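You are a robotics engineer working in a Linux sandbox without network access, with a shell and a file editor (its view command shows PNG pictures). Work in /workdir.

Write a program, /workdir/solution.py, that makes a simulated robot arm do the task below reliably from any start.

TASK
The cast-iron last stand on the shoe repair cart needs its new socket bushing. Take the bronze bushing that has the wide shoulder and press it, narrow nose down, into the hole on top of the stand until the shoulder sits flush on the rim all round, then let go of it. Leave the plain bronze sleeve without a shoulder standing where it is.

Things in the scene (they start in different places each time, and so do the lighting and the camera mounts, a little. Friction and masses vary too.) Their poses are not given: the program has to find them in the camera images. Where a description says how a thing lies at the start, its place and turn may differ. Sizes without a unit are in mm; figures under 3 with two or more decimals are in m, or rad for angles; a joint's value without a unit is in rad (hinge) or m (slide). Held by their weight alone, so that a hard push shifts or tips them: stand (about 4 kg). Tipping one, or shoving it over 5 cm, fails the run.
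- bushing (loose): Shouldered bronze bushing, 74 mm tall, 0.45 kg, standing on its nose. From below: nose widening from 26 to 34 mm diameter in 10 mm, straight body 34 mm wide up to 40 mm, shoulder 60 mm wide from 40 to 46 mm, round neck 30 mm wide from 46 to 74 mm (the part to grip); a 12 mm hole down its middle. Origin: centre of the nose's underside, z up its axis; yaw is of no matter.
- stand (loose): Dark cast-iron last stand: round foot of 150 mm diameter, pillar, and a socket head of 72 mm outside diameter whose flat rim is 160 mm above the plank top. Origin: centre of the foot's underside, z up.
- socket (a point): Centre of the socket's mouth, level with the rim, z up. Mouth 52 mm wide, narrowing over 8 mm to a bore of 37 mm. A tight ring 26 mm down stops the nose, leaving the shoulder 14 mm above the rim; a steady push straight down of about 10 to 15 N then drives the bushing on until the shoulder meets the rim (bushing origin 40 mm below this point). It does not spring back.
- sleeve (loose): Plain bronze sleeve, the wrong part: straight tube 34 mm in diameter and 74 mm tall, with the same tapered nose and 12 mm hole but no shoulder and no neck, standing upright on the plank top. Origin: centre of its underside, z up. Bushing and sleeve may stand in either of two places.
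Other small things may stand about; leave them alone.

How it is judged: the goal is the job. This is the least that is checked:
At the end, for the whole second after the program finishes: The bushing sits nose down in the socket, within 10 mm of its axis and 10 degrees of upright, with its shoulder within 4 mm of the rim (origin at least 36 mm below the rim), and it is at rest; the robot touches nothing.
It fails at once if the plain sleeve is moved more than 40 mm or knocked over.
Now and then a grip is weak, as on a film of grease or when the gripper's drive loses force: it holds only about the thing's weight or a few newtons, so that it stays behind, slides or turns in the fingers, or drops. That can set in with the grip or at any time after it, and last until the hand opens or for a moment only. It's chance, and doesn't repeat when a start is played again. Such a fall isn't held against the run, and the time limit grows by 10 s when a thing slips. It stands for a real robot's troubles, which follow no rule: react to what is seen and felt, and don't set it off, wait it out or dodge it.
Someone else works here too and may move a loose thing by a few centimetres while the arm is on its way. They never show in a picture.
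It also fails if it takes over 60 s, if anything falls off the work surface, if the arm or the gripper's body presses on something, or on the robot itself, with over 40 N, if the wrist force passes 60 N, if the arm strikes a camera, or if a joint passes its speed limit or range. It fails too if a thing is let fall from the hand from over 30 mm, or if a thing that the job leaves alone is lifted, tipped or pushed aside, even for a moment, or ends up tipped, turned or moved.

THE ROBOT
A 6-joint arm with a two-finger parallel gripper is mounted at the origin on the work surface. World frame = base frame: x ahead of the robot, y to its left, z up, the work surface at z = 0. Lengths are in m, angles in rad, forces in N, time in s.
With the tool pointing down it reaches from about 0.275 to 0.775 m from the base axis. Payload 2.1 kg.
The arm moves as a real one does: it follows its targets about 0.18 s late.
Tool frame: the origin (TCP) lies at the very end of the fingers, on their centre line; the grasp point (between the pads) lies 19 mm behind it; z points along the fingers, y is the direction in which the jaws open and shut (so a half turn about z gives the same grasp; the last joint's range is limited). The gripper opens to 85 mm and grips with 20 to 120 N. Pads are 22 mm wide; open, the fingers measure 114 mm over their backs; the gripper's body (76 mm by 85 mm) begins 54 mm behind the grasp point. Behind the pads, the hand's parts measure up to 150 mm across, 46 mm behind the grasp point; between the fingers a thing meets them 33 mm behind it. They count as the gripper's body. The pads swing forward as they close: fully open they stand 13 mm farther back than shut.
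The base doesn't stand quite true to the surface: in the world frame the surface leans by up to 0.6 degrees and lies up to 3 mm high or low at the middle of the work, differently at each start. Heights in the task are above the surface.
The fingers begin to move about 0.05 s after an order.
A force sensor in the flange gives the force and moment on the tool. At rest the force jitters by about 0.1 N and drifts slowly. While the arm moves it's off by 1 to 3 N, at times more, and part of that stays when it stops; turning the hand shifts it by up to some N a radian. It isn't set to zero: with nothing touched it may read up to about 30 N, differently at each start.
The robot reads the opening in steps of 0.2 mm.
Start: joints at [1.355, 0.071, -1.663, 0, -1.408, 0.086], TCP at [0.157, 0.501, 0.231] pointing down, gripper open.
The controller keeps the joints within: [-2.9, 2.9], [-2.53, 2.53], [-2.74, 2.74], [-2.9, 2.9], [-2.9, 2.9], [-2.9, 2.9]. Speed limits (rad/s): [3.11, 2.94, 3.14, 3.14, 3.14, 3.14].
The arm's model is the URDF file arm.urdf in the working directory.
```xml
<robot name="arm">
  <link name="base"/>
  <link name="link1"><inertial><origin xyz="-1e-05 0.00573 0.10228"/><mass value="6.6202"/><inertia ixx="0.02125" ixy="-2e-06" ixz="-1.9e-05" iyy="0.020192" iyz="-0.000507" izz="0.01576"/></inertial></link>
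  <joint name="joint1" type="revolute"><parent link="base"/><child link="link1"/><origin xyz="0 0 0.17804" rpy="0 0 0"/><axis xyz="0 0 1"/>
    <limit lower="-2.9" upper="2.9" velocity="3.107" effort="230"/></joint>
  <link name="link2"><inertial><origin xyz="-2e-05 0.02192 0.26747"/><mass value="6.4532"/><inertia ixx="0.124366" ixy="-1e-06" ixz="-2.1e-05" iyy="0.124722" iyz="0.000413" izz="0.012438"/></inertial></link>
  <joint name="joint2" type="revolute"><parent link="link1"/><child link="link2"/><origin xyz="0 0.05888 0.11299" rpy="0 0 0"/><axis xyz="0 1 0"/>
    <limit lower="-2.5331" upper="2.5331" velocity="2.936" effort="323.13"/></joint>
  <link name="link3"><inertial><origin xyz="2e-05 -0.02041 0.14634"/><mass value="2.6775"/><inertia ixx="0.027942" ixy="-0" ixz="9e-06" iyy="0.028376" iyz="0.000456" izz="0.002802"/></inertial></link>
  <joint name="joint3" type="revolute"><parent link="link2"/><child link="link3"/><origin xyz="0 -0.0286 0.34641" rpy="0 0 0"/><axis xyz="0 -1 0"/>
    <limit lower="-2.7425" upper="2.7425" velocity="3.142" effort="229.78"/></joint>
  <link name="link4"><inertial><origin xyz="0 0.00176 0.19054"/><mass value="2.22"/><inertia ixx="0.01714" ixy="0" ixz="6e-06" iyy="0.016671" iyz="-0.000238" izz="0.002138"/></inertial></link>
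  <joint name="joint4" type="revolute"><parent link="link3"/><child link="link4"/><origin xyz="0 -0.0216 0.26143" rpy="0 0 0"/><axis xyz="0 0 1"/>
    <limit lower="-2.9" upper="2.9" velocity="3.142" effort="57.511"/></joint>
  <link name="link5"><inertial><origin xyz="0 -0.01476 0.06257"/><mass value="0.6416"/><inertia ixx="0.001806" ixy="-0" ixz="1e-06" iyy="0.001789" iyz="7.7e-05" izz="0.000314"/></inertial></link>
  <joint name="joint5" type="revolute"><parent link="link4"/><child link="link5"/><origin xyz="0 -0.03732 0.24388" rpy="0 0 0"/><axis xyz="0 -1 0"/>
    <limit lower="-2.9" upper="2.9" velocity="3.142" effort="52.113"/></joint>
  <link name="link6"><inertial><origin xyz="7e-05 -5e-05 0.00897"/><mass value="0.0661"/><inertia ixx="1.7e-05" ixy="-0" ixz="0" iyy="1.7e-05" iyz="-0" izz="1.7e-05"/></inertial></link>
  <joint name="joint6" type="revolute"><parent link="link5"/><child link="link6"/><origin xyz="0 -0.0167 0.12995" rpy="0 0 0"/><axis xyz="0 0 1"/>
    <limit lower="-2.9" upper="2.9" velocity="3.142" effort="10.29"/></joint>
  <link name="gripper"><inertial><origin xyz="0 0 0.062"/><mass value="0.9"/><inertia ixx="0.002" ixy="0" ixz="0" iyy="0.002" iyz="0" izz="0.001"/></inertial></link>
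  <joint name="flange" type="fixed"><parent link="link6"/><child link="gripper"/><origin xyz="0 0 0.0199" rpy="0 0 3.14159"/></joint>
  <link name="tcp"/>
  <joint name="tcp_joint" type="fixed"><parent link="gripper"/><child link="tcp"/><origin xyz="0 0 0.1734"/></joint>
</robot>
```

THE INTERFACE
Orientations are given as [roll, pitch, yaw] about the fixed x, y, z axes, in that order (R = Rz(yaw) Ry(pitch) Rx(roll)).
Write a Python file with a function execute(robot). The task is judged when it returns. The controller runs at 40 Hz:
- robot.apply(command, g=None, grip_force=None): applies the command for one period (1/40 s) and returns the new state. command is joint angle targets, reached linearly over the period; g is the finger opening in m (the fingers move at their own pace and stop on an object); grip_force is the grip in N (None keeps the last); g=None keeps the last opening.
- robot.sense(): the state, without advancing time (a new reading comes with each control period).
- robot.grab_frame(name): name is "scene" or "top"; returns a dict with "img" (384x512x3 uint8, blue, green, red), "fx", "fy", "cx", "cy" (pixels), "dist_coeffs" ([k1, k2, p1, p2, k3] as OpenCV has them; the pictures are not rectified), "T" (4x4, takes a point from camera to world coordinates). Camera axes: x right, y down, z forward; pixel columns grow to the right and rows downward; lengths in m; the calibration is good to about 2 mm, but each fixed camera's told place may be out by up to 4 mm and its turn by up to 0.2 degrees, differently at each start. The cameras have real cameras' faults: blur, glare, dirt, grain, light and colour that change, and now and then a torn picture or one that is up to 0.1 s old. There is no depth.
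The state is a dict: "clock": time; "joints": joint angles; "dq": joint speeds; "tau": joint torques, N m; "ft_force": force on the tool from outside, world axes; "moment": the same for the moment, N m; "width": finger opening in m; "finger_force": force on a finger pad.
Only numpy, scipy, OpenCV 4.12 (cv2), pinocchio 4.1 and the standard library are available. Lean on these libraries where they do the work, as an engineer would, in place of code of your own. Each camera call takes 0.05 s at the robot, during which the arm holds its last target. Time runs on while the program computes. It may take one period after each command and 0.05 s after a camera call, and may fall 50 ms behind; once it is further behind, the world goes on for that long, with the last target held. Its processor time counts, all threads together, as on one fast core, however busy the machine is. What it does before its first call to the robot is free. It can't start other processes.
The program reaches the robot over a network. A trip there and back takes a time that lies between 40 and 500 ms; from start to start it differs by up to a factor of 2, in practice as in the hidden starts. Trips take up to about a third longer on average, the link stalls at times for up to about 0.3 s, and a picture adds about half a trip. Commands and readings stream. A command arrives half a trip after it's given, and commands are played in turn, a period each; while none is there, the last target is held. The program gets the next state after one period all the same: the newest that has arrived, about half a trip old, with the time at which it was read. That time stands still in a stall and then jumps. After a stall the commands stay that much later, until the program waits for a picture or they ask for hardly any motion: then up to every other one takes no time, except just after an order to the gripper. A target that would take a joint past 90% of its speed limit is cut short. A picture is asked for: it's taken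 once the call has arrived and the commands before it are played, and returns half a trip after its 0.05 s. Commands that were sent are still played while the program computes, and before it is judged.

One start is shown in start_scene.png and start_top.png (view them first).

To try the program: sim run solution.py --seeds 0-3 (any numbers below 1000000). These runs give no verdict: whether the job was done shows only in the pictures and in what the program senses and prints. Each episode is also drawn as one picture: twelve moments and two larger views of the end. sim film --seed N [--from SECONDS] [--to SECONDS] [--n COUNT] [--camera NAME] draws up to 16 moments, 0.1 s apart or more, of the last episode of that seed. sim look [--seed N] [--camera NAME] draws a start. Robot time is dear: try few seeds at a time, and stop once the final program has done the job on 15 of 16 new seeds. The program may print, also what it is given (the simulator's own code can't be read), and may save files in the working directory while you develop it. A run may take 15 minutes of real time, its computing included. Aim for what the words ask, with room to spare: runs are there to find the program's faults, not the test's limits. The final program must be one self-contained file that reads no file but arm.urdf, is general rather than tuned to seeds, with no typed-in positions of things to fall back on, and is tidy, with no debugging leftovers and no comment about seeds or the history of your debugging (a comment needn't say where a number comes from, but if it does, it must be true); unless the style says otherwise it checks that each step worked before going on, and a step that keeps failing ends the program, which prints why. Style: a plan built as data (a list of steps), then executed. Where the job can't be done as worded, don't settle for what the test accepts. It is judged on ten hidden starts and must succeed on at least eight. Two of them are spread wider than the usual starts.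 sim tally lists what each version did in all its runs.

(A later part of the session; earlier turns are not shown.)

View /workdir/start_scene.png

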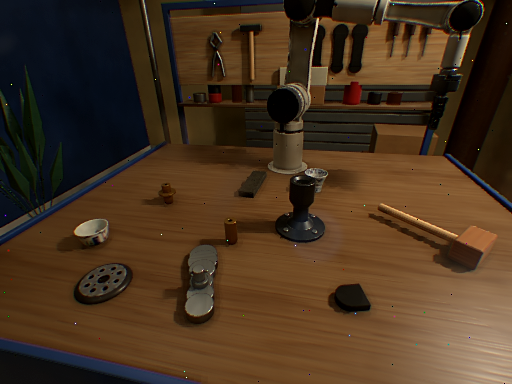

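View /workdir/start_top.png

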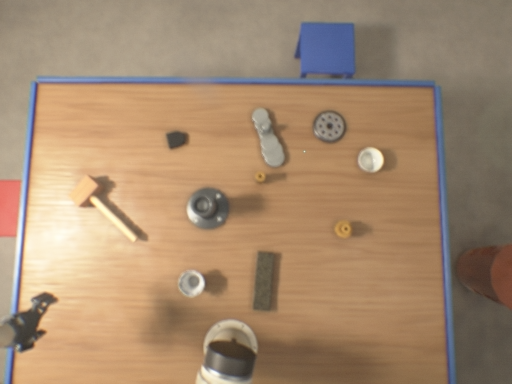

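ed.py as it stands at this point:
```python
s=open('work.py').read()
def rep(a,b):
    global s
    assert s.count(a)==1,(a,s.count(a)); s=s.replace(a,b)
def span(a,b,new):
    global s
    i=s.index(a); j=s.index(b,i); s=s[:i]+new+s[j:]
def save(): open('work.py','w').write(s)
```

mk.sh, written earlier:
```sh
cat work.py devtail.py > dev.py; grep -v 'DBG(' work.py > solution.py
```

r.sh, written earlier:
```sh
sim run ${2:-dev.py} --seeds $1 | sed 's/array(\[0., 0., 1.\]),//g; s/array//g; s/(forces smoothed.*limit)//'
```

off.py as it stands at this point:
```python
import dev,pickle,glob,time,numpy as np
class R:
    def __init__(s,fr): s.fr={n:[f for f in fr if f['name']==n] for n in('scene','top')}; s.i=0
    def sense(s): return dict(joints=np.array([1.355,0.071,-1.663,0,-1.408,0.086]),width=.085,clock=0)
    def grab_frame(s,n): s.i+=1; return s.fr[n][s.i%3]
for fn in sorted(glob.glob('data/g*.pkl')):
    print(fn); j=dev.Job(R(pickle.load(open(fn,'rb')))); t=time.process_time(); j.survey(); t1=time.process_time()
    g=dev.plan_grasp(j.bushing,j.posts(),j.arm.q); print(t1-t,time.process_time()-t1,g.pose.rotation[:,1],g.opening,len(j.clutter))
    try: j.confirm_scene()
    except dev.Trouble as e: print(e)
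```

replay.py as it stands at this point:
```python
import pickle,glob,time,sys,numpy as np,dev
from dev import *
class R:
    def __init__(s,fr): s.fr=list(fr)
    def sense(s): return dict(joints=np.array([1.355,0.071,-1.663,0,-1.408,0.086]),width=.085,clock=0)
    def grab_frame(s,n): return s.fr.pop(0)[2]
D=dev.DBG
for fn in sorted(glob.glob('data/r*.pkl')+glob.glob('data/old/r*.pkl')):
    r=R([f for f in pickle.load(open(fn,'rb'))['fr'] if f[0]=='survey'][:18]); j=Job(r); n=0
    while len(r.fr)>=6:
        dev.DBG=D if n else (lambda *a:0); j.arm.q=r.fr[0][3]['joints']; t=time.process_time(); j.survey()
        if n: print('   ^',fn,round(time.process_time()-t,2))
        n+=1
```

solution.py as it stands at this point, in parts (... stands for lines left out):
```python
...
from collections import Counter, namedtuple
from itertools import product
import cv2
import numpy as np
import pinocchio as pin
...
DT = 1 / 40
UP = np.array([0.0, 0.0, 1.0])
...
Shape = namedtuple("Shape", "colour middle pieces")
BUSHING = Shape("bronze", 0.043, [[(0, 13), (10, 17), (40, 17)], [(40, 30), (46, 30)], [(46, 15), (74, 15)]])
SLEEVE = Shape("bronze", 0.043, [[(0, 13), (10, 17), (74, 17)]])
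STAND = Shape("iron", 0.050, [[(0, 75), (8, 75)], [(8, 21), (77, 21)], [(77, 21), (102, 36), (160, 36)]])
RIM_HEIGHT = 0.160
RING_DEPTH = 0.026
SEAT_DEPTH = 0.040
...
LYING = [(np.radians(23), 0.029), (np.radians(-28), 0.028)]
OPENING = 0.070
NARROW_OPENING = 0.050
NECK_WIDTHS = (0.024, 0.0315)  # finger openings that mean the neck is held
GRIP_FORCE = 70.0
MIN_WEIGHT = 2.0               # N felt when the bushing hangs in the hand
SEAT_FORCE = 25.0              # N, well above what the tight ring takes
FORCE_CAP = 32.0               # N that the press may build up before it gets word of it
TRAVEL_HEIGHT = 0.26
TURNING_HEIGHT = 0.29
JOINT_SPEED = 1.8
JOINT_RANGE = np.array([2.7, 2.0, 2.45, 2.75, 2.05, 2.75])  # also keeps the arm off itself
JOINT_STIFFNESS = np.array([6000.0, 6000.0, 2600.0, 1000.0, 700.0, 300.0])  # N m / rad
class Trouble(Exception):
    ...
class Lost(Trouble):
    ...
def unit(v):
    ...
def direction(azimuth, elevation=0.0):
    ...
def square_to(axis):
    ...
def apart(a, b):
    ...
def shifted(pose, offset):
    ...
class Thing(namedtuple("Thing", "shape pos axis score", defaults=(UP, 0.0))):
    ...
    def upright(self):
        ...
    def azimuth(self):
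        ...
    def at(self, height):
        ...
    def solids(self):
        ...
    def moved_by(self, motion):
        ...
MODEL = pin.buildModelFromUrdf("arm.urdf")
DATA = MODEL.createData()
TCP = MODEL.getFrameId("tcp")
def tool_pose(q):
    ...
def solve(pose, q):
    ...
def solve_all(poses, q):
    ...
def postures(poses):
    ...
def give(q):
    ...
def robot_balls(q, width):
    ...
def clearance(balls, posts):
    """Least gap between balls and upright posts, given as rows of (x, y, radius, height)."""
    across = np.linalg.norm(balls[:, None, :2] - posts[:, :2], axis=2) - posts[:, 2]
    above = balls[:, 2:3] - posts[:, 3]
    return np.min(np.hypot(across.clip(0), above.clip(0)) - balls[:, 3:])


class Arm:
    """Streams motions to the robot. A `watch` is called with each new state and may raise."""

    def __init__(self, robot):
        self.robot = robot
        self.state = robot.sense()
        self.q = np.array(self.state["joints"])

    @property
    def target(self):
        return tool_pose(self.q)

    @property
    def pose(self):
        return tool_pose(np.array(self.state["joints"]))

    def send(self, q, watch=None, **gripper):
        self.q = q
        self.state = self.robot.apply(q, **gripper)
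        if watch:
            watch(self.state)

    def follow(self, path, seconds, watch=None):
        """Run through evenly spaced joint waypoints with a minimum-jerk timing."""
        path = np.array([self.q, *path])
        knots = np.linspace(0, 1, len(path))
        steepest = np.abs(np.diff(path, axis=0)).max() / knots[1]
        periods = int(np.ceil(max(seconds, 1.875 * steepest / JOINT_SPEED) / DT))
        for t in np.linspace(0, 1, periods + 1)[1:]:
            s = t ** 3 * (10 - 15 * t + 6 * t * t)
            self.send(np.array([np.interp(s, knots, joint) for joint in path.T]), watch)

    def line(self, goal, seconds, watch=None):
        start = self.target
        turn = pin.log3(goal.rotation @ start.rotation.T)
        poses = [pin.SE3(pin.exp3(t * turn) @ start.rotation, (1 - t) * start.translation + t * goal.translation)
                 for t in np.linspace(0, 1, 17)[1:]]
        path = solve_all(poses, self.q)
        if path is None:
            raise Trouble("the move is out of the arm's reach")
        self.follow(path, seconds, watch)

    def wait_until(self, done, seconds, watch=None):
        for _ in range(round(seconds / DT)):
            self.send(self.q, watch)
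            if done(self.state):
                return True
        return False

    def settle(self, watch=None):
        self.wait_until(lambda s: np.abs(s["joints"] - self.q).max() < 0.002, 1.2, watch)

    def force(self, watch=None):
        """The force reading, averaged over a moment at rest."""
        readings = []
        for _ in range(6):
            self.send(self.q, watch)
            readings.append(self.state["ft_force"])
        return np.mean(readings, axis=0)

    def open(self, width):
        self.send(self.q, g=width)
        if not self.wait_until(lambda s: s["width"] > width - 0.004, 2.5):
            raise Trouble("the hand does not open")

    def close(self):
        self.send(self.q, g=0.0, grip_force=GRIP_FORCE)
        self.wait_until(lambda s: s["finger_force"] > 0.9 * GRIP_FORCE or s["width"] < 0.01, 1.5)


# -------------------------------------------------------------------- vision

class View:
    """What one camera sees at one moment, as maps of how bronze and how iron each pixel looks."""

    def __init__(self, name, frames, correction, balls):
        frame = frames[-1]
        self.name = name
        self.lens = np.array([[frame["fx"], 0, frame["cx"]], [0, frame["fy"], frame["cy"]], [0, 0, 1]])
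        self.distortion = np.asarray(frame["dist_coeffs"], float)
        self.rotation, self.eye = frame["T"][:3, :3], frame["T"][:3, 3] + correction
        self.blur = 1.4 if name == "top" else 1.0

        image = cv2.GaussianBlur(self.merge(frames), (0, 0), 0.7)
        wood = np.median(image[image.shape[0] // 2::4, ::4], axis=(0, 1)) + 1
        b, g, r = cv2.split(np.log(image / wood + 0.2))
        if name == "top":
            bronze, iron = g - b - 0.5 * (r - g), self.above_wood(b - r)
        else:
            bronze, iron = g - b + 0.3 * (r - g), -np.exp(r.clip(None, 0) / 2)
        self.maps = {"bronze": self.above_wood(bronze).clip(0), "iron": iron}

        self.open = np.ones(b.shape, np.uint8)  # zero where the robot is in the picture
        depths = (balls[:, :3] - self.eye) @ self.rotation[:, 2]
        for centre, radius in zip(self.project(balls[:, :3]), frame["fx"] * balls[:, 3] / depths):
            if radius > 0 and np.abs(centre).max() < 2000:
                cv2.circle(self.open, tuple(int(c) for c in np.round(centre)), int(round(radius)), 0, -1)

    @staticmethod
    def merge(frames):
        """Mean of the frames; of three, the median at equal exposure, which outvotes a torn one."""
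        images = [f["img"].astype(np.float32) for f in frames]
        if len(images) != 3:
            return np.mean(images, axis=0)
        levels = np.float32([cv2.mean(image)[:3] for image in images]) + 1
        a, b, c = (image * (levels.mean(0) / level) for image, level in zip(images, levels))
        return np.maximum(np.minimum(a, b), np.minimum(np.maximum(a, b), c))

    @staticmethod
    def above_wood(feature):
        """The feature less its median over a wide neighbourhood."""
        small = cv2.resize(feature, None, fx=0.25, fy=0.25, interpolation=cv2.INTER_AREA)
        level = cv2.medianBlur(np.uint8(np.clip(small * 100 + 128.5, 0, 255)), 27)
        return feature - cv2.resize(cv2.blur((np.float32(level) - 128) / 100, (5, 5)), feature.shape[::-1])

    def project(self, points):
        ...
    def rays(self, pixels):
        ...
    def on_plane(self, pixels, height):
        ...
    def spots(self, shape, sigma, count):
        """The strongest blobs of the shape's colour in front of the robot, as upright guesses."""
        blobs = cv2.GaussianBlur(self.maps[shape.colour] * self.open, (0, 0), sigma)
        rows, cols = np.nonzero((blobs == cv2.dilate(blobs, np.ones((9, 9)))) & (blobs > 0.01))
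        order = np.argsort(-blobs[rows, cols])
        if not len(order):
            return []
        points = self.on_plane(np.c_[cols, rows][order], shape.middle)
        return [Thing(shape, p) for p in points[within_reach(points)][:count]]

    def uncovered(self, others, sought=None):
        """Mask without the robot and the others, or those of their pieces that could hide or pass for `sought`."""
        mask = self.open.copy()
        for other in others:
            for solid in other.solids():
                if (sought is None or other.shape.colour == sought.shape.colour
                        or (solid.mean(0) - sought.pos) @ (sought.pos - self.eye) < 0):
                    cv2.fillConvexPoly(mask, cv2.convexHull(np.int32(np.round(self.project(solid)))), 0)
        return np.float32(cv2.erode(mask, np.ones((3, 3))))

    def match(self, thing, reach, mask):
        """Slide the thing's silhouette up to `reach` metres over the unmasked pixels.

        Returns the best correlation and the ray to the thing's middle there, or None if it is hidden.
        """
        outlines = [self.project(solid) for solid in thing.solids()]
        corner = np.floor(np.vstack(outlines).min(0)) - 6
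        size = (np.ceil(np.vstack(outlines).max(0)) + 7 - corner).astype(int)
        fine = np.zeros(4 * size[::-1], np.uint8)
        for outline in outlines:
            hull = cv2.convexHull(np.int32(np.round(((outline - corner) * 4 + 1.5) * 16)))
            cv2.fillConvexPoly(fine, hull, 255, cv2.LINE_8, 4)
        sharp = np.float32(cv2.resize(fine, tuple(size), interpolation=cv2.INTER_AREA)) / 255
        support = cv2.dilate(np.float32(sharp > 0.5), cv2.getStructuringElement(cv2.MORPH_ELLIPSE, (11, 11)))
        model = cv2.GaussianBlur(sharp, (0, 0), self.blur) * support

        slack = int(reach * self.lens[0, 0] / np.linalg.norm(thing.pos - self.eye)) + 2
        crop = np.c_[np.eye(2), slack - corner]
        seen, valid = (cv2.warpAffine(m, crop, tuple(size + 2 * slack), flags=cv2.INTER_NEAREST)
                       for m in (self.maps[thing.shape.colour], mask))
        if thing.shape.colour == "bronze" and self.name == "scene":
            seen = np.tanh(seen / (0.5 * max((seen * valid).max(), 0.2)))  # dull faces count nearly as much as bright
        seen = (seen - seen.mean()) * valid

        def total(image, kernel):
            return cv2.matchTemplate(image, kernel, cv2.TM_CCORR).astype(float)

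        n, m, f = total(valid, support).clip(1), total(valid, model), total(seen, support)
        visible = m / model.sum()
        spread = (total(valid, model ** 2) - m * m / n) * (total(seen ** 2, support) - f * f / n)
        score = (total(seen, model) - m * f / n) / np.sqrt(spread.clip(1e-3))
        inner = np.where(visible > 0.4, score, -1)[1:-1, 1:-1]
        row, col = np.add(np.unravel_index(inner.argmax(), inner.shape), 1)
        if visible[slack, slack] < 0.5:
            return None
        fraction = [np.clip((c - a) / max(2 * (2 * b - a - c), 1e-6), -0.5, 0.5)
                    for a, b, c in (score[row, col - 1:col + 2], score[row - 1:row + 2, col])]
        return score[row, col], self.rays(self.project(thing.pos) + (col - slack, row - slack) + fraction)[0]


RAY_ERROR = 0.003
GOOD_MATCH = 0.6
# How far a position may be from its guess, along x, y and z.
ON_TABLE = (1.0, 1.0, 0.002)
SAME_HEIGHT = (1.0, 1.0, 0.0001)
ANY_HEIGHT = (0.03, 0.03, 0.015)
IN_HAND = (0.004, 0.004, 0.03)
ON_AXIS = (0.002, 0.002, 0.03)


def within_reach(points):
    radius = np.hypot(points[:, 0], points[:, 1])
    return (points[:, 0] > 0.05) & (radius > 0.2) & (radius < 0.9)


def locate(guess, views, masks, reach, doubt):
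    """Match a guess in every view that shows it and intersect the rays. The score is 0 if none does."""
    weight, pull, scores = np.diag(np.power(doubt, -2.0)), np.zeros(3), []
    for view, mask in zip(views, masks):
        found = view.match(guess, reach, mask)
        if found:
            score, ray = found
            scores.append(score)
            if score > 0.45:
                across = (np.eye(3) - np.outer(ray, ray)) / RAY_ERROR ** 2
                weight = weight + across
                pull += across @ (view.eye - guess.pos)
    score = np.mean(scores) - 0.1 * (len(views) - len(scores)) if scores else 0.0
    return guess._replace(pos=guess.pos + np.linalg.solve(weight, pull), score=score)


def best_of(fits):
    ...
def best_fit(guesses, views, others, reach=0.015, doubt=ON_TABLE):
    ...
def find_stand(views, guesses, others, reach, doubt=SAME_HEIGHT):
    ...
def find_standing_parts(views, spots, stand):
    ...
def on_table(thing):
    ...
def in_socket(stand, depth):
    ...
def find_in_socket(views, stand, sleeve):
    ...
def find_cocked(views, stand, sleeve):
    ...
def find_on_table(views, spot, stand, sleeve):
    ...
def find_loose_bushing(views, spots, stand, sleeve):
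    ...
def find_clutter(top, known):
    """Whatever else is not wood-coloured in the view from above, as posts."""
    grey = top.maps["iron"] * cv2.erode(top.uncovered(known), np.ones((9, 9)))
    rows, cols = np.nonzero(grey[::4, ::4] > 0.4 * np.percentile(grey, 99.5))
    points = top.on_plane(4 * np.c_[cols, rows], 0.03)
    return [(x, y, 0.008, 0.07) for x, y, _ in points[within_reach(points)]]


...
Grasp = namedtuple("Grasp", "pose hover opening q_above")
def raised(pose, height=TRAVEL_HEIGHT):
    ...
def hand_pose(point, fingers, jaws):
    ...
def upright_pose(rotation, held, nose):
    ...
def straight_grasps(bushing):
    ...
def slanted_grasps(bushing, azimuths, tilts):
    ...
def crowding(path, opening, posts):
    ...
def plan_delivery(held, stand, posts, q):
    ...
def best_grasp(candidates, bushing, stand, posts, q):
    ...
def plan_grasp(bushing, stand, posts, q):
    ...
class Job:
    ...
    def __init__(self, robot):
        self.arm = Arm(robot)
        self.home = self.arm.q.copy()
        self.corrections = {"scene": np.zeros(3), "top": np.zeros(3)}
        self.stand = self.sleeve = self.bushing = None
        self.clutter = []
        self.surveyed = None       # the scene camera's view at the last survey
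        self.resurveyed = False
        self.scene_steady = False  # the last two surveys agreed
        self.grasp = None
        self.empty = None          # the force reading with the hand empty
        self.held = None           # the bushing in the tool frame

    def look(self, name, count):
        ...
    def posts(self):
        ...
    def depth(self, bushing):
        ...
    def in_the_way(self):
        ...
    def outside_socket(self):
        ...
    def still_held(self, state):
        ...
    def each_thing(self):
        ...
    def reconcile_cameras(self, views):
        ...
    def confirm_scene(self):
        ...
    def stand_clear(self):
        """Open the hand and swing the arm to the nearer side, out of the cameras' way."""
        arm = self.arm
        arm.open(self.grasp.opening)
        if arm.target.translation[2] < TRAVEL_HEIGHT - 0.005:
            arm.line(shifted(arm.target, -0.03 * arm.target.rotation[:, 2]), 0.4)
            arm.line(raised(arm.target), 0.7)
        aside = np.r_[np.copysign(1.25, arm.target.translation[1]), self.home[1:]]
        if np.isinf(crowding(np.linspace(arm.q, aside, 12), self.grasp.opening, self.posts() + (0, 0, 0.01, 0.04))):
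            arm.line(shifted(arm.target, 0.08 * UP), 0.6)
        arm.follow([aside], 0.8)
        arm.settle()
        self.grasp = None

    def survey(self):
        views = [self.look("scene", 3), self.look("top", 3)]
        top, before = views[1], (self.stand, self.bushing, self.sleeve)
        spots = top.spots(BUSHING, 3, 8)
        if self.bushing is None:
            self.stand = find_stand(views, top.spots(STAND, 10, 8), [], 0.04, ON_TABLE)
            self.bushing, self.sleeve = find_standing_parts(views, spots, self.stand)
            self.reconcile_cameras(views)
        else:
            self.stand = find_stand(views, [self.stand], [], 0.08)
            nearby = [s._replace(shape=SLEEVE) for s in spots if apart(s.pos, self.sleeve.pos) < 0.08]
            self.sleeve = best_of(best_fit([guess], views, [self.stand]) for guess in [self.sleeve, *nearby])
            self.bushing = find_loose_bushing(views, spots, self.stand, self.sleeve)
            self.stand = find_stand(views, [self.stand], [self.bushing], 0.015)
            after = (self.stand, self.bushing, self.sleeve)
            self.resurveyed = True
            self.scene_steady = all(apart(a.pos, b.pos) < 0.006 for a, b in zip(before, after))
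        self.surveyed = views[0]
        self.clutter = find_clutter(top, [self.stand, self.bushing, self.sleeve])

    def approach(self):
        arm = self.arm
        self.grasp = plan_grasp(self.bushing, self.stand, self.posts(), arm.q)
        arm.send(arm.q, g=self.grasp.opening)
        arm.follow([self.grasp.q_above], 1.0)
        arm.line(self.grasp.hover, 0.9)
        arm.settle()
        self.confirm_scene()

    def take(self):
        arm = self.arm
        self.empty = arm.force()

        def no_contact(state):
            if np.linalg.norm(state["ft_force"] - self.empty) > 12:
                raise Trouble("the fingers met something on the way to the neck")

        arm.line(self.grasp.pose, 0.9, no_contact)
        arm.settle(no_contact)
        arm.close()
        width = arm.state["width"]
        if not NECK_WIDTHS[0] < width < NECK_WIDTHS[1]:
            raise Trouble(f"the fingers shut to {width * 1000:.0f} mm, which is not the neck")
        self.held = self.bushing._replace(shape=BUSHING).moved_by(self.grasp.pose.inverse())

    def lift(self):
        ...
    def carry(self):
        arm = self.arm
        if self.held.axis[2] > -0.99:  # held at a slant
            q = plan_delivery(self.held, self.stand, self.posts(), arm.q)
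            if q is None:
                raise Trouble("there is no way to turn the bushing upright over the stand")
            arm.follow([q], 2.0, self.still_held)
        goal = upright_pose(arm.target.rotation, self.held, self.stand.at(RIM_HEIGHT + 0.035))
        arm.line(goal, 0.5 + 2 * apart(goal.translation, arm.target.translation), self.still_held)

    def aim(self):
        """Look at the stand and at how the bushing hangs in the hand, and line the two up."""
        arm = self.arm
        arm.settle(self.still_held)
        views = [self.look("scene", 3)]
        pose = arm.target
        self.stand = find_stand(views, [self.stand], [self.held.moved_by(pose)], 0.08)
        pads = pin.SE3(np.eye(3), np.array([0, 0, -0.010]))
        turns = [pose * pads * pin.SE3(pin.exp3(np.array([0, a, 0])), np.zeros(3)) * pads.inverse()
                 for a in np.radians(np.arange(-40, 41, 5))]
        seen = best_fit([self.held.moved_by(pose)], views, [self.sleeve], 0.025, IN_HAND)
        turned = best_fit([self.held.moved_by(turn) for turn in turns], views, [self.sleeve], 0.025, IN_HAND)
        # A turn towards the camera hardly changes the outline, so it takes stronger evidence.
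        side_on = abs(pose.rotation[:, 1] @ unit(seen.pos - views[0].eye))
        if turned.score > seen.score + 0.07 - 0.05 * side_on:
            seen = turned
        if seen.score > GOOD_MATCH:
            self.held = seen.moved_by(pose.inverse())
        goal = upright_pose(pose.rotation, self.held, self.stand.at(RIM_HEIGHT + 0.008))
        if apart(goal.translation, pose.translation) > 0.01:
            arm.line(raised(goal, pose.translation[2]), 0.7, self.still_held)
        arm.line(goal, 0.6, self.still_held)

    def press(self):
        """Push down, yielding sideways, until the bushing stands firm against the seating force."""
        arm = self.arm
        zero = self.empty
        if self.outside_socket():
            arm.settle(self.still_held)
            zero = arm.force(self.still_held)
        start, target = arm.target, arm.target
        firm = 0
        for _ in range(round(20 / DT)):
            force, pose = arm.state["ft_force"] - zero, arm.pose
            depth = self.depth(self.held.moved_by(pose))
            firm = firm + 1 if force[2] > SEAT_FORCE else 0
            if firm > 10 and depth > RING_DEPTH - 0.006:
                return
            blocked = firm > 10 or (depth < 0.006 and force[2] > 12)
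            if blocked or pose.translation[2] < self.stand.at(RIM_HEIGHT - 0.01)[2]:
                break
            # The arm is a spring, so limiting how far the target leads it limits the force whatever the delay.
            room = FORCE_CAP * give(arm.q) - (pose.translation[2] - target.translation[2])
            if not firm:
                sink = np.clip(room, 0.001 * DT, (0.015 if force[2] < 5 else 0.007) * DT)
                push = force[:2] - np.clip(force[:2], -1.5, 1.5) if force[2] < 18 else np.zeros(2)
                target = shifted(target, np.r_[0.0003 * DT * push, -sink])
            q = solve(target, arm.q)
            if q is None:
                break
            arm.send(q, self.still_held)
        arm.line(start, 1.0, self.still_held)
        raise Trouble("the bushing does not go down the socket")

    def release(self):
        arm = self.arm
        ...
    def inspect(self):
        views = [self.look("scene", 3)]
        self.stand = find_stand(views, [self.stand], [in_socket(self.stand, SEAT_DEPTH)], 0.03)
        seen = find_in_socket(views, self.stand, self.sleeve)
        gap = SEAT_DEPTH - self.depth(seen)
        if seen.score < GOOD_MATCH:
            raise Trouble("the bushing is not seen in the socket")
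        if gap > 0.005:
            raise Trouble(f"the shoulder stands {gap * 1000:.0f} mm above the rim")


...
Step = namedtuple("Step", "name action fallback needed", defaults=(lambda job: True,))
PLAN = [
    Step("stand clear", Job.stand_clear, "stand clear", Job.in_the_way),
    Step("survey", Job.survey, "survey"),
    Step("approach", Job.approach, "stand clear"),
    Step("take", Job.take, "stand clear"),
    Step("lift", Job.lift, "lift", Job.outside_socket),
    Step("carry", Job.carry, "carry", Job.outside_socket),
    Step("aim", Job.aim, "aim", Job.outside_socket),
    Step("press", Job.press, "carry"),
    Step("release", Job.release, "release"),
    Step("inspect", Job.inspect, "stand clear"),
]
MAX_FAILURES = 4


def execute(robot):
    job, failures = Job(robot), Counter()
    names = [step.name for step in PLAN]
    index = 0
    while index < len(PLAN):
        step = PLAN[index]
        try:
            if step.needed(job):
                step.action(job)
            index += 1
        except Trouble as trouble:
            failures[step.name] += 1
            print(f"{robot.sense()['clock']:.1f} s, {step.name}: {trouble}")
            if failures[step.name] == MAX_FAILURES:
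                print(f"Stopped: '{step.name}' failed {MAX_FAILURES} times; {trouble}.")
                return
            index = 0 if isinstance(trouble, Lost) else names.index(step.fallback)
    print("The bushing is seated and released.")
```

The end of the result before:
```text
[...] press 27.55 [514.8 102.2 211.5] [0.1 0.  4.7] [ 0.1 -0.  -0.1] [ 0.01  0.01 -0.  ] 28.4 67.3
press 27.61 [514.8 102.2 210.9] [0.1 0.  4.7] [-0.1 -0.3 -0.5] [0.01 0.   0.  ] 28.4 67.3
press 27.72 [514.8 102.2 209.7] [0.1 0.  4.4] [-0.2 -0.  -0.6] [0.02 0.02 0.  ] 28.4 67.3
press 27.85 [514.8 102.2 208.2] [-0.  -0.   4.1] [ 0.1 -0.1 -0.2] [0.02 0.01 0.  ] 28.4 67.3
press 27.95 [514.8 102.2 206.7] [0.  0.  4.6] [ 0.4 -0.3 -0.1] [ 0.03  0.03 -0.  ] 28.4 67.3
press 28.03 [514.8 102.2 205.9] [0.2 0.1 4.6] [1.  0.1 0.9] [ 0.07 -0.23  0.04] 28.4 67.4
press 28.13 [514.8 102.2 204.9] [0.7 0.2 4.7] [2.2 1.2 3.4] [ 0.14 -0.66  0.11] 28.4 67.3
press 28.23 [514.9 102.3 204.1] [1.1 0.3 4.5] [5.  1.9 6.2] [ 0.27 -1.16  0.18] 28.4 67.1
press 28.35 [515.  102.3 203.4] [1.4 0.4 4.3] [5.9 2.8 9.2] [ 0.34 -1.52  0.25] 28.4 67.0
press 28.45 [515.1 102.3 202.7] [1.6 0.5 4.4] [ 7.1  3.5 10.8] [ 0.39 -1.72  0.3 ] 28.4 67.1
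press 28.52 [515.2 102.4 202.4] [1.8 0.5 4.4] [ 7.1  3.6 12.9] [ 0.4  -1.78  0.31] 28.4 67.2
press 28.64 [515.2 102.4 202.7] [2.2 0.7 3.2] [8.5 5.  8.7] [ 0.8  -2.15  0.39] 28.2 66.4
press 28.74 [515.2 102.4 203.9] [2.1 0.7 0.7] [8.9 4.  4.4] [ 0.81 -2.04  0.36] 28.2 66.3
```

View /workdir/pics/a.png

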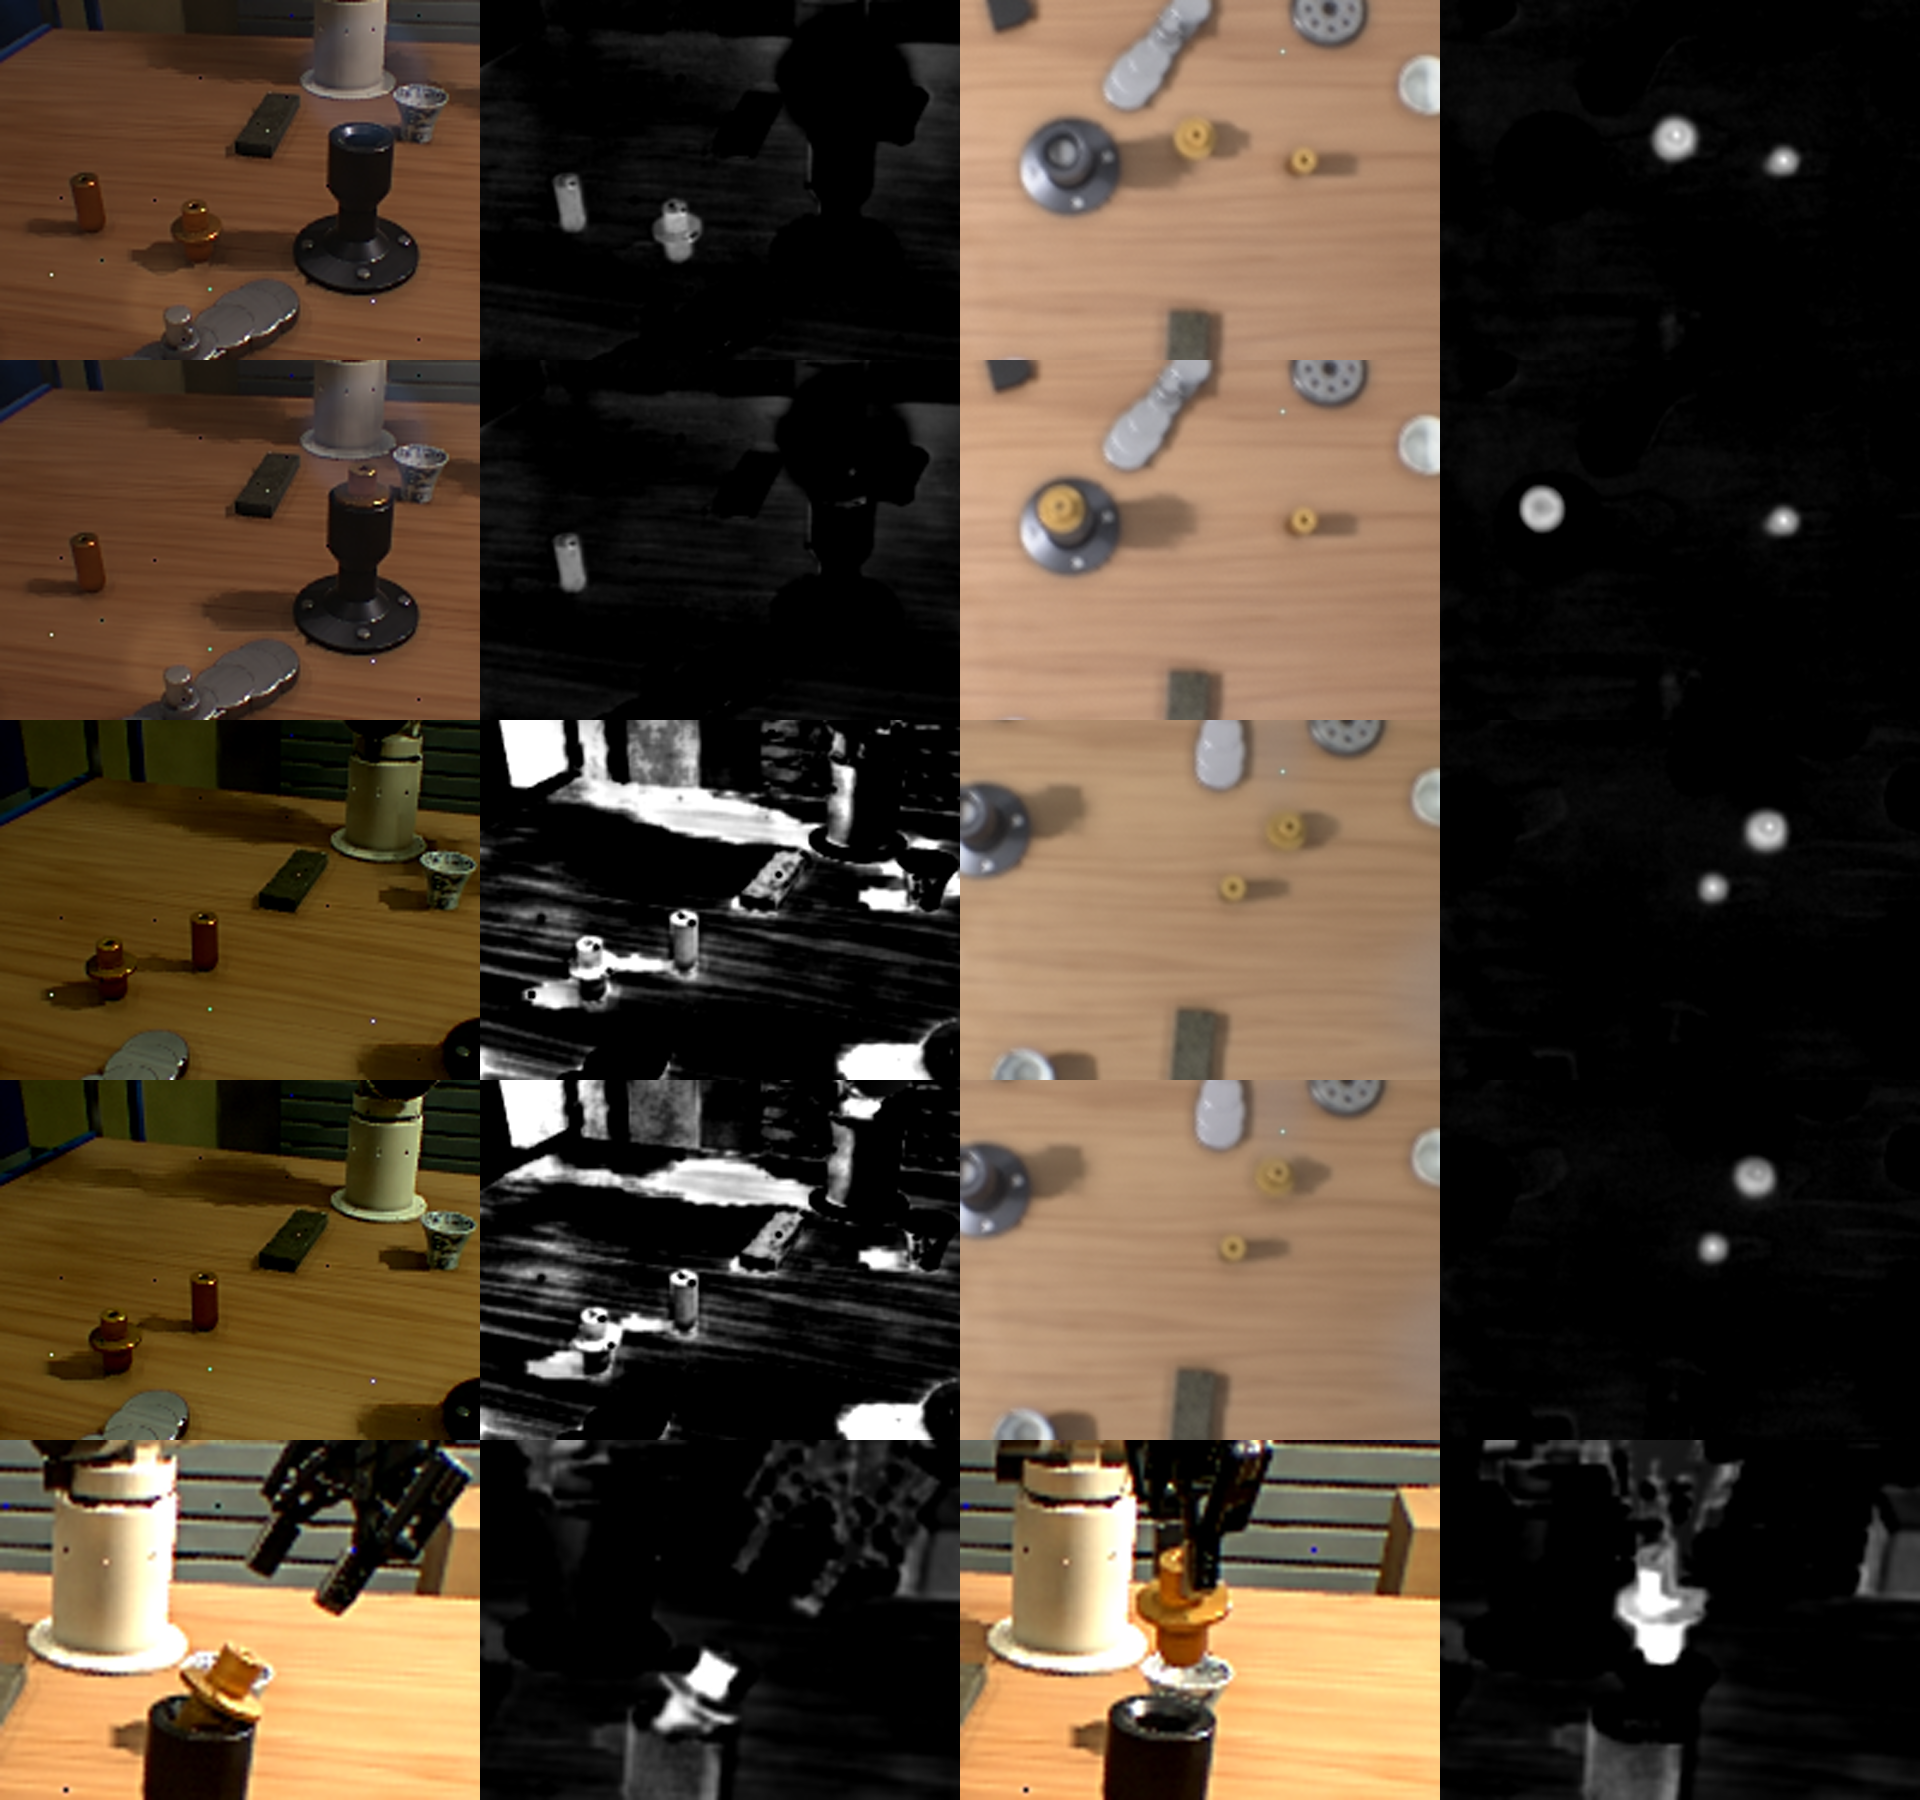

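```bash
cd /workdir; python3 - <<'E'
from ed import *
span('''        if name == "top":
            bronze''','''        self.open = np.ones''','''        # Each colour has several maps, as a smudge or a colour cast can spoil any one of them.
        if name == "top":
            yellow = g - b - 0.5 * (r - g)
            bronze = [self.excess(yellow, 27), self.excess(yellow, 9)]
            iron = [self.excess(b - r, 27)]
        else:
            bronze = [self.excess(g - b + 0.3 * (r - g), 27), self.excess(r - g, 27), self.excess(r - (g + b) / 2, 11)]
            iron = [-np.exp(r.clip(None, 0) / 2)]
        self.maps = {"bronze": [m.clip(0) for m in bronze], "iron": iron}

''')
rep('''    def above_wood(feature):
        """The feature less its median over a wide neighbourhood."""''','''    def excess(feature, span):
        """The feature less its median over a neighbourhood of 4 * span pixels."""''')
rep("0, 255)), 27)","0, 255)), span)")
rep("/ 100, (5, 5))","/ 100, (3, 3))")
span("        blobs = cv2.Gauss","    def uncovered",'''        blobs = cv2.GaussianBlur(self.maps[shape.colour][-1] * self.open, (0, 0), sigma)
        rows, cols = np.nonzero((blobs == cv2.dilate(blobs, np.ones((9, 9)))) & (blobs > 0.01))
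        if not len(rows):
            return []
        points = self.on_plane(np.c_[cols, rows], shape.middle)
        strength = blobs[rows, cols] * within_reach(points)
        return [Thing(shape, points[i]) for i in np.argsort(-strength)[:count] if strength[i] > 0.15 * strength.max()]

''')
span("        seen, valid = (cv2.warp","        fraction = [",'''        valid, *patches = (cv2.warpAffine(image, crop, tuple(size + 2 * slack), flags=cv2.INTER_NEAREST)
                           for image in (mask, *self.maps[thing.shape.colour]))

        def total(image, kernel):
            return cv2.matchTemplate(image, kernel, cv2.TM_CCORR).astype(float)

        n, m = total(valid, support).clip(1), total(valid, model)
        visible, model_spread = m / model.sum(), total(valid, model ** 2) - m * m / n
        if visible[slack, slack] < 0.5:
            return None

        def correlate(patch):
            if thing.shape.colour == "bronze" and self.name == "scene":
                patch = np.tanh(2 * patch / max((patch * valid).max(), 0.2))  # so that dull faces count too
            patch = (patch - patch.mean()) * valid
            f = total(patch, support)
            spread = model_spread * (total(patch ** 2, support) - f * f / n)
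            return (total(patch, model) - m * f / n) / np.sqrt(spread.clip(1e-3)) * (visible > 0.4)

        score = max(map(correlate, patches), key=np.max)
        inner = score[1:-1, 1:-1]
        row, col = np.add(np.unravel_index(inner.argmax(), inner.shape), 1)
''')
rep('grey = top.maps["iron"] *','grey = top.maps["iron"][0] *')
span("# How far a position may be","def locate",'''# How far a position may be from its guess, as covariances.
ON_TABLE = np.diag([1.0, 1.0, 0.002]) ** 2
SAME_HEIGHT = np.diag([1.0, 1.0, 0.0001]) ** 2
ANY_HEIGHT = np.diag([0.03, 0.03, 0.015]) ** 2
ON_AXIS = np.diag([0.002, 0.002, 0.03]) ** 2


def within_reach(points):
    radius = np.hypot(points[:, 0], points[:, 1])
    return (points[:, 0] > 0.1) & (radius > 0.2) & (radius < 0.85)


''')
rep("np.diag(np.power(doubt, -2.0))","np.linalg.inv(doubt)")
span("    def survey","        self.surveyed = views[0]",'''    def survey(self):
        """Find stand, bushing and sleeve with both cameras."""
        scene, top = views = [self.look("scene", 3), self.look("top", 3)]
        before = (self.stand, self.bushing, self.sleeve)
        spots = top.spots(BUSHING, 3, 6)
        spots += [s for s in scene.spots(BUSHING, 3, 4) if all(apart(s.pos, t.pos) > 0.02 for t in spots)]
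        if self.surveyed is None:
            self.stand = find_stand(views, top.spots(STAND, 10, 8), [], 0.04, ON_TABLE)
        else:
            self.stand = find_stand(views, [self.stand], [], 0.08)
        if self.touched:
            nearby = [s._replace(shape=SLEEVE) for s in spots if apart(s.pos, self.sleeve.pos) < 0.08]
            self.sleeve = best_of(best_fit([guess], views, [self.stand]) for guess in [self.sleeve, *nearby])
            self.bushing = find_loose_bushing(views, spots, self.stand, self.sleeve)
            self.stand = find_stand(views, [self.stand], [self.bushing], 0.015)
        else:
            self.bushing, self.sleeve = find_standing_parts(views, spots, self.stand)
        if self.surveyed is None:
            self.reconcile_cameras(views)
        else:
            after = (self.stand, self.bushing, self.sleeve)
            self.resurveyed = True
            self.scene_steady = all(apart(a.pos, b.pos) < 0.006 for a, b in zip(before, after))
''')
rep("self.surveyed = views[0]","self.surveyed = scene")
rep('''        self.grasp = None
        self.empty''','''        self.touched = False       # from then on the bushing need not be standing
        self.felt_depth = 0.0      # how deep the nose was when the last press ended
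        self.grasp = None
        self.empty''')
rep('''        self.empty = arm.force()
''','''        self.empty, self.touched = arm.force(), True
''')
rep('''        if self.held.axis[2] > -0.99:  # held at a slant''','''        bushing = self.held.moved_by(arm.target)
        if self.held.axis[2] > -0.99 and apart(bushing.pos, self.stand.pos) > 0.03:  # held at a slant''')
span("        seen = best_fit([self.held","        DBG(\"aim\"",'''        expected = self.held.moved_by(pose)
        play = np.column_stack([0.004 * np.eye(3), 0.008 * pose.rotation[:, 0], 0.03 * expected.axis])
        seen, turned = (best_fit(guesses, views, [self.sleeve], 0.025, play @ play.T)
                        for guesses in ([expected], [self.held.moved_by(turn) for turn in turns]))
''')
rep('''        if seen.score > GOOD_MATCH:
            self.held''','''        if seen.score > CLEAR_MATCH:
            self.held''')
rep("GOOD_MATCH = 0.6\n","GOOD_MATCH = 0.6\nCLEAR_MATCH = 0.72  # for one camera alone to overrule what the arm feels\n")
span("        start, target = arm.target","        arm.line(start, 1.0",'''        start, target = arm.target, arm.target
        firm = caught = 0
        for _ in range(round(20 / DT)):
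            force, pose = arm.state["ft_force"] - zero, arm.pose
            self.felt_depth = self.depth(self.held.moved_by(pose))
            in_mouth = self.felt_depth < 0.015
            firm = firm + 1 if force[2] > SEAT_FORCE and not in_mouth else 0
            if firm * DT > 0.25:
                DBG("seated", self.felt_depth, force, target.translation - start.translation, caught)
                return
            if caught * DT > 3 or pose.translation[2] < self.stand.at(RIM_HEIGHT - 0.01)[2]:
                break
            if in_mouth and force[2] > 6:
                caught += 1
            elif not firm:
                # The arm is a spring: limiting how far the target leads it limits the force, whatever the delay.
                room = FORCE_CAP * give(arm.q) - (pose.translation[2] - target.translation[2])
                target = shifted(target, -UP * np.clip(room, 0.001 * DT, (0.015 if force[2] < 5 else 0.007) * DT))
            if in_mouth or force[2] < 18:
                push = force[:2] - np.clip(force[:2], -1.5, 1.5)
                target = shifted(target, np.r_[(0.0005 if in_mouth else 0.0003) * DT * push, 0])
            q = solve(target, arm.q)
            if q is None:
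                break
            arm.send(q, self.still_held)
''')
span("        if seen.score < GOOD_MATCH:\n            raise Trouble(\"the bushing is not seen in","def execute",'''        if seen.score < CLEAR_MATCH:
            print("The camera's view of the socket is unclear; going by the depth felt in the press.")
            gap = SEAT_DEPTH - self.felt_depth
        if gap > (SEAT_DEPTH - RING_DEPTH) / 2:
            raise Trouble(f"the shoulder stands {gap * 1000:.0f} mm above the rim")


# A step runs if `needed`. When it fails, the plan goes on from `fallback`, or from the top if the
# bushing is lost; when it has failed `tries` times, the program ends.
Step = namedtuple("Step", "name action fallback tries needed", defaults=(lambda job: True,))
PLAN = [
    Step("stand clear", Job.stand_clear, "stand clear", 3, Job.in_the_way),
    Step("survey", Job.survey, "survey", 6),
    Step("approach", Job.approach, "stand clear", 5),
    Step("take", Job.take, "stand clear", 4),
    Step("lift", Job.lift, "lift", 4, Job.outside_socket),
    Step("carry", Job.carry, "carry", 3, Job.outside_socket),
    Step("aim", Job.aim, "aim", 5, Job.outside_socket),
    Step("press", Job.press, "carry", 3),
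    Step("release", Job.release, "release", 3),
    Step("inspect", Job.inspect, "stand clear", 2),
]


''')
rep("== MAX_FAILURES","== step.tries"); rep("{MAX_FAILURES}","{step.tries}")
save()
E
sh mk.sh
cat > stress.py <<'E'
import pickle,glob,time,sys,numpy as np,dev
from dev import *
dev.DBG=lambda *a:0
np.set_printoptions(precision=1)
class R:
    def __init__(s,fr): s.fr=list(fr)
    def sense(s): return dict(joints=np.array([1.355,0.071,-1.663,0,-1.408,0.086]),width=.085,clock=0)
    def grab_frame(s,n): return s.fr.pop(0)
sets={}
for fn in glob.glob('data/g*.pkl'):
    fr=pickle.load(open(fn,'rb')); sets[fn[6:14]]=fr[0:6:2]+fr[1:6:2]
for fn in glob.glob('data/r*.pkl'): sets[fn[6:14]]=[f[2] for f in pickle.load(open(fn,'rb'))['fr'][:6]]
rng=np.random.default_rng(0); yy,xx=np.mgrid[:384,:512]
for k,fr in sorted(sets.items()):
    j=Job(R(fr)); t=time.process_time(); j.survey(); t=time.process_time()-t; out=[]
    for cam in (0,1):
        V=View(['scene','top'][cam],fr[3*cam:3*cam+1],0,robot_balls(j.arm.q,.08))
        for th in (j.bushing,j.sleeve,j.stand):
            c=V.project(th.pos)[0]+rng.normal(0,6,2); a=.7*np.exp(-((xx-c[0])**2+(yy-c[1])**2)/2/18**2)[...,None]
            f2=[dict(f,img=np.uint8(f['img']*(1-a)+a*f['img'].mean()*np.array([1.15,1,1]).clip(0,255/f['img'].mean()))) if i//3==cam else f for i,f in enumerate(fr)]
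            g=Job(R(f2))
            try: g.survey(); out.append(max(apart(g.bushing.pos,j.bushing.pos),apart(g.stand.pos,j.stand.pos))*1e3); out.append(apart(g.sleeve.pos,j.sleeve.pos)*1e3)
            except Trouble: out+=[-1,-1]
    sc=best_fit([j.bushing],[j.surveyed],[j.stand,j.sleeve])
    print(k,'%.2f | %.2f %.2f %.2f scene %.2f %.1f'%(t,j.stand.score,j.bushing.score,j.sleeve.score,sc.score,apart(sc.pos,j.bushing.pos)*1e3),np.array(out[::2]),np.array(out[1::2]))
E
python3 stress.py; sed -i 's/j.arm.q=r.fr/j.touched=n>0; j.arm.q=r.fr/; s/\[:18\]/[:24]/' replay.py; python3 replay.py | sed 's/array(\[0., 0., 1.\]),//g; s/array//g; s/{.*//' | sed -E 's/([0-9]\.[0-9]{3})[0-9]+/\1/g' > rp.txt; grep -B3 "r11628567\|r11638361\|r11687734_935" rp.txt
```

```text
11486592 0.31 | 0.90 0.92 0.95 scene 0.86 5.7 [-1.   0.1  0.1  5.3  0.   1.1] [-1.   4.4  0.   0.1  1.9  0. ]
11511817 0.29 | 0.85 0.94 0.88 scene 0.91 2.6 [ 2.7  0.1  0.1 11.2  0.1  0.8] [  0.1   3.7   0.    0.1 736.3   0.2]
11523767 0.26 | 0.90 0.95 0.95 scene 0.90 1.1 [-1.   0.6  0.1  5.5  1.   0.7] [-1.   1.5  0.   0.7  4.5  0.5]
11579617 0.28 | 0.87 0.94 0.90 scene 0.89 0.6 [-1.   0.1  0.2  5.6  0.4  7.6] [-1.   3.2  0.   0.3  1.1  0.5]
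11596936 0.27 | 0.93 0.95 0.95 scene 0.92 2.0 [2.9 0.1 0.1 4.7 0.1 1.7] [ 0.6  2.3  0.   0.9 13.2  0.8]
11610071 0.28 | 0.93 0.97 0.97 scene 0.96 1.6 [1.4 0.3 0.  7.  4.9 3.1] [  0.4 987.9   0.    0.7   2.5   0.1]
11626931 0.26 | 0.88 0.92 0.93 scene 0.87 0.7 [-1.   0.5  0.   4.3  0.5  3.6] [-1.   2.1  0.   0.3  1.8  0. ]
11628567 0.28 | 0.87 0.84 0.92 scene 0.70 2.8 [ 2.6  4.3  0.1 -1.   1.9  1.4] [ 0.2  3.   0.  -1.   1.8  0.2]
11634464 0.27 | 0.91 0.95 0.87 scene 0.90 1.3 [452.3   2.4   0.1   2.1   3.6   1.9] [736.  442.9   0.    2.1   2.    0.1]
11638361 0.28 | 0.92 0.96 0.96 scene 0.94 1.1 [290.6   0.5   0.1   3.9   0.1   3.1] [  0.7 342.8   0.    0.6   2.9   0.2]
11638382 0.27 | 0.90 0.97 0.97 scene 0.96 0.8 [455.4   0.    0.2   6.4   0.6   1.5] [0.2 3.2 0.  0.5 3.1 0.2]
11645420 0.28 | 0.89 0.94 0.93 scene 0.90 1.0 [2.9 1.5 0.1 1.4 3.2 1.1] [2.4 4.2 0.1 1.2 1.2 0.3]
11656453 0.27 | 0.89 0.97 0.94 scene 0.95 2.6 [-1.   0.7  0.1  2.   0.1  2.1] [-1.   2.6  0.   0.2  2.9  0.2]
11676639 0.28 | 0.90 0.91 0.92 scene 0.82 2.2 [-1.   0.1  0.   3.4  0.3  2.9] [-1.   2.6  0.   0.2  2.2  0.3]
11687734 0.29 | 0.90 0.95 0.95 scene 0.90 1.4 [2.  0.  0.1 3.8 0.  2.4] [  0.  845.1   0.    0.1   2.4   0.1]
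11689579 0.27 | 0.89 0.95 0.96 scene 0.93 0.0 [2.7 0.1 0.  8.4 0.4 4.6] [0.  1.7 0.  0.6 7.5 0.3]
11691732 0.31 | 0.90 0.94 0.94 scene 0.88 1.3 [3.1 0.2 0.3 2.8 0.3 1.3] [0.2 3.1 0.  0.3 3.3 0. ]
11695786 0.29 | 0.91 0.95 0.91 scene 0.93 2.1 [-1.   1.2  0.3  5.1  2.3  1.5] [-1.   3.4  3.6  0.7  2.3  0.8]
11696438 0.29 | 0.89 0.94 0.93 scene 0.91 1.3 [1.5 0.  1.3 6.4 0.4 2.2] [0.1 2.9 0.  0.1 3.4 0.2]
11717668 0.29 | 0.90 0.96 0.96 scene 0.94 1.4 [2.2 0.1 0.1 4.1 0.1 2.6] [0.  1.8 0.  0.1 1.7 0.1]
11729924 0.30 | 0.87 0.96 0.92 scene 0.93 1.8 [-1.   0.6  0.2  3.6  2.2  1.1] [-1.   5.3  0.6  0.3  1.3  0.4]
11731471 0.28 | 0.90 0.96 0.96 scene 0.92 1.1 [2.5 0.6 0.2 2.9 0.2 5.3] [0.1 4.9 0.  0.  2.6 0.2]
11751098 0.30 | 0.88 0.94 0.90 scene 0.89 1.6 [-1.   0.1  0.1  3.2  0.3  0.6] [-1.   2.   0.   0.5  2.8  0.4]
11760050 0.31 | 0.86 0.96 0.95 scene 0.93 2.5 [-1.   1.1  0.2  2.1  0.2  2.6] [-1.   2.2  0.   1.1  1.5  0.2]
11764089 0.29 | 0.90 0.94 0.92 scene 0.89 4.2 [-1.   2.8  0.1  2.9  1.4  1.9] [-1.   1.7  0.   1.4  2.1  0.3]
11823657 0.25 | 0.90 0.96 0.97 scene 0.95 0.4 [-1.   2.1  0.2  1.8  0.3  1.4] [-1.   3.3  0.   0.2  3.   0.2]
11836764 0.27 | 0.90 0.97 0.96 scene 0.94 0.7 [0.4 1.9 0.  2.5 2.1 0.9] [1.1 3.1 0.  0.9 0.7 0. ]
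11865995 0.26 | 0.91 0.95 0.95 scene 0.92 0.4 [450.4   0.3   0.1   7.2   1.    1.2] [  0.9 311.    0.    0.1   1.1   0.1]
11902299 0.28 | 0.91 0.95 0.93 scene 0.92 0.8 [1.7 3.7 0.1 5.2 3.2 1.4] [1.8 1.4 0.  1.9 3.5 0.1]
0.0 loose 0.273 0.346 [-0.012 -0.010  0.127] [-0.439 -0.368  0.819] [0.87, 0.28, 0.39, 0.48, 0.35, 0.48, 0.83]
0.0 fallen 0.875 [ 0.613  -0.235  0.031] [-0.797 -0.460  0.390] 0.840 [ 0.616  -0.233  0.042] [-0.663 -0.383   0.642] 0.861
0.0 survey (([0.595, 0.217, 0.050]),  0.862) (([ 0.617, -0.231,  0.043 ]),  0.874) (([ 0.508, -0.166,  0.042]),  0.921) 
   ^ data/r11628567_1554.pkl 1.35
0.0 loose 0.237 0.338 [-0.012 -0.010  0.127] [-0.439 -0.368  0.819] [0.84, 0.27, 0.46, 0.48, 0.35, 0.49, 0.41, 0.81]
0.0 fallen 0.844 [ 0.617 -0.237   0.028] [-0.441 -0.764 -0.469] 0.816 [ 0.620 -0.233  0.033] [0.166 0.620 0.766 ] 0.840
0.0 survey (([0.595, 0.217, 0.050]),  0.866) (([ 0.618, -0.231,  0.042]),  0.844) (([ 0.509 , -0.166,  0.041]),  0.916) 
   ^ data/r11628567_1554.pkl 1.41
0.0 loose 0.240 0.337 [-0.012 -0.010  0.127] [-0.439 -0.368  0.819] [0.83, 0.28, 0.55, 0.49, 0.33, 0.5, 0.49, 0.74]
0.0 fallen 0.823 [ 0.612 -0.221  0.027] [ 0.869  0.153 -0.469] 0.815 [ 0.603 -0.218  0.043] [-0.582 -0.271  0.766 ] 0.830
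0.0 survey (([0.595, 0.217, 0.050]),  0.869) (([ 0.608, -0.218,  0.040]),  0.823) (([ 0.509, -0.166,  0.042]),  0.916) 
   ^ data/r11628567_1554.pkl 1.4
0.0 loose 0.724 0.762 [0.000 0.002  0.123] [0.099 0.564 0.819] [0.27, 0.36, 0.25, 0.34, 0.44, 0.47, 0.67, 0.46]
0.0 fallen 0.661 [ 0.299 -0.036  0.030] [-0.567 -0.676 -0.469] 0.681 [ 0.303 -0.034  0.041] [-0.413 -0.492  0.766 ] 0.686
0.0 survey (([0.547, 0.056, 0.051]),  0.897) (([0.548, 0.055, 0.196]),  0.724) (([ 0.542, -0.283,  0.043]),  0.960) 
   ^ data/r11638361_715.pkl 1.33
0.0 loose 0.727 0.761 [0.000 0.002 0.123] [0.099 0.564 0.819] [0.26, 0.36, 0.34, 0.46, 0.53, 0.67, 0.42]
0.0 fallen 0.671 [ 0.297 -0.032  0.029] [ 0.764  0.441 -0.469] 0.685 [ 0.300 -0.036  0.038] [-0.664 -0.664 -0.342 ] 0.690
0.0 survey (([0.547, 0.056, 0.051]),  0.898) (([0.548, 0.055, 0.196]),  0.727) (([ 0.542, -0.283,  0.043]),  0.960) 
   ^ data/r11638361_715.pkl 1.35
0.0 loose 0.721 0.758 [0.000 0.002  0.123] [0.099 0.564 0.819] [0.28, 0.36, 0.25, 0.34, 0.54, 0.62, 0.29]
0.0 fallen 0.612 [ 0.289 -0.035  0.029] [ 0.869  0.153 -0.469] 0.643 [ 0.282 -0.036  0.031] [-0.996  0.087  0.    ] 0.656
0.0 survey (([0.547, 0.056, 0.051]),  0.897) (([0.548, 0.055, 0.196]),  0.721) (([ 0.542, -0.283,  0.043]),  0.962) 
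   ^ data/r11638361_715.pkl 1.31
--
0.0 loose 0.723 0.799 [0.009 0.006 0.129] [-0.286  0.496  0.819] [0.42, 0.35, 0.37, 0.44, 0.57, 0.62, 0.38]
0.0 fallen 0.612 [0.164 0.118 0.028] [ 0.153 -0.869 -0.469] 0.650 [0.161 0.128 0.036] [-0.171   0.969  0.173] 0.695
0.0 survey (([0.513, 0.103 , 0.049 ]),  0.880) (([0.521, 0.108, 0.178]), ([-0.286,  0.496,  0.819]), 0.799) (([ 0.538, -0.376,  0.040]),  0.950) 
   ^ data/r11687734_935.pkl 1.12
```

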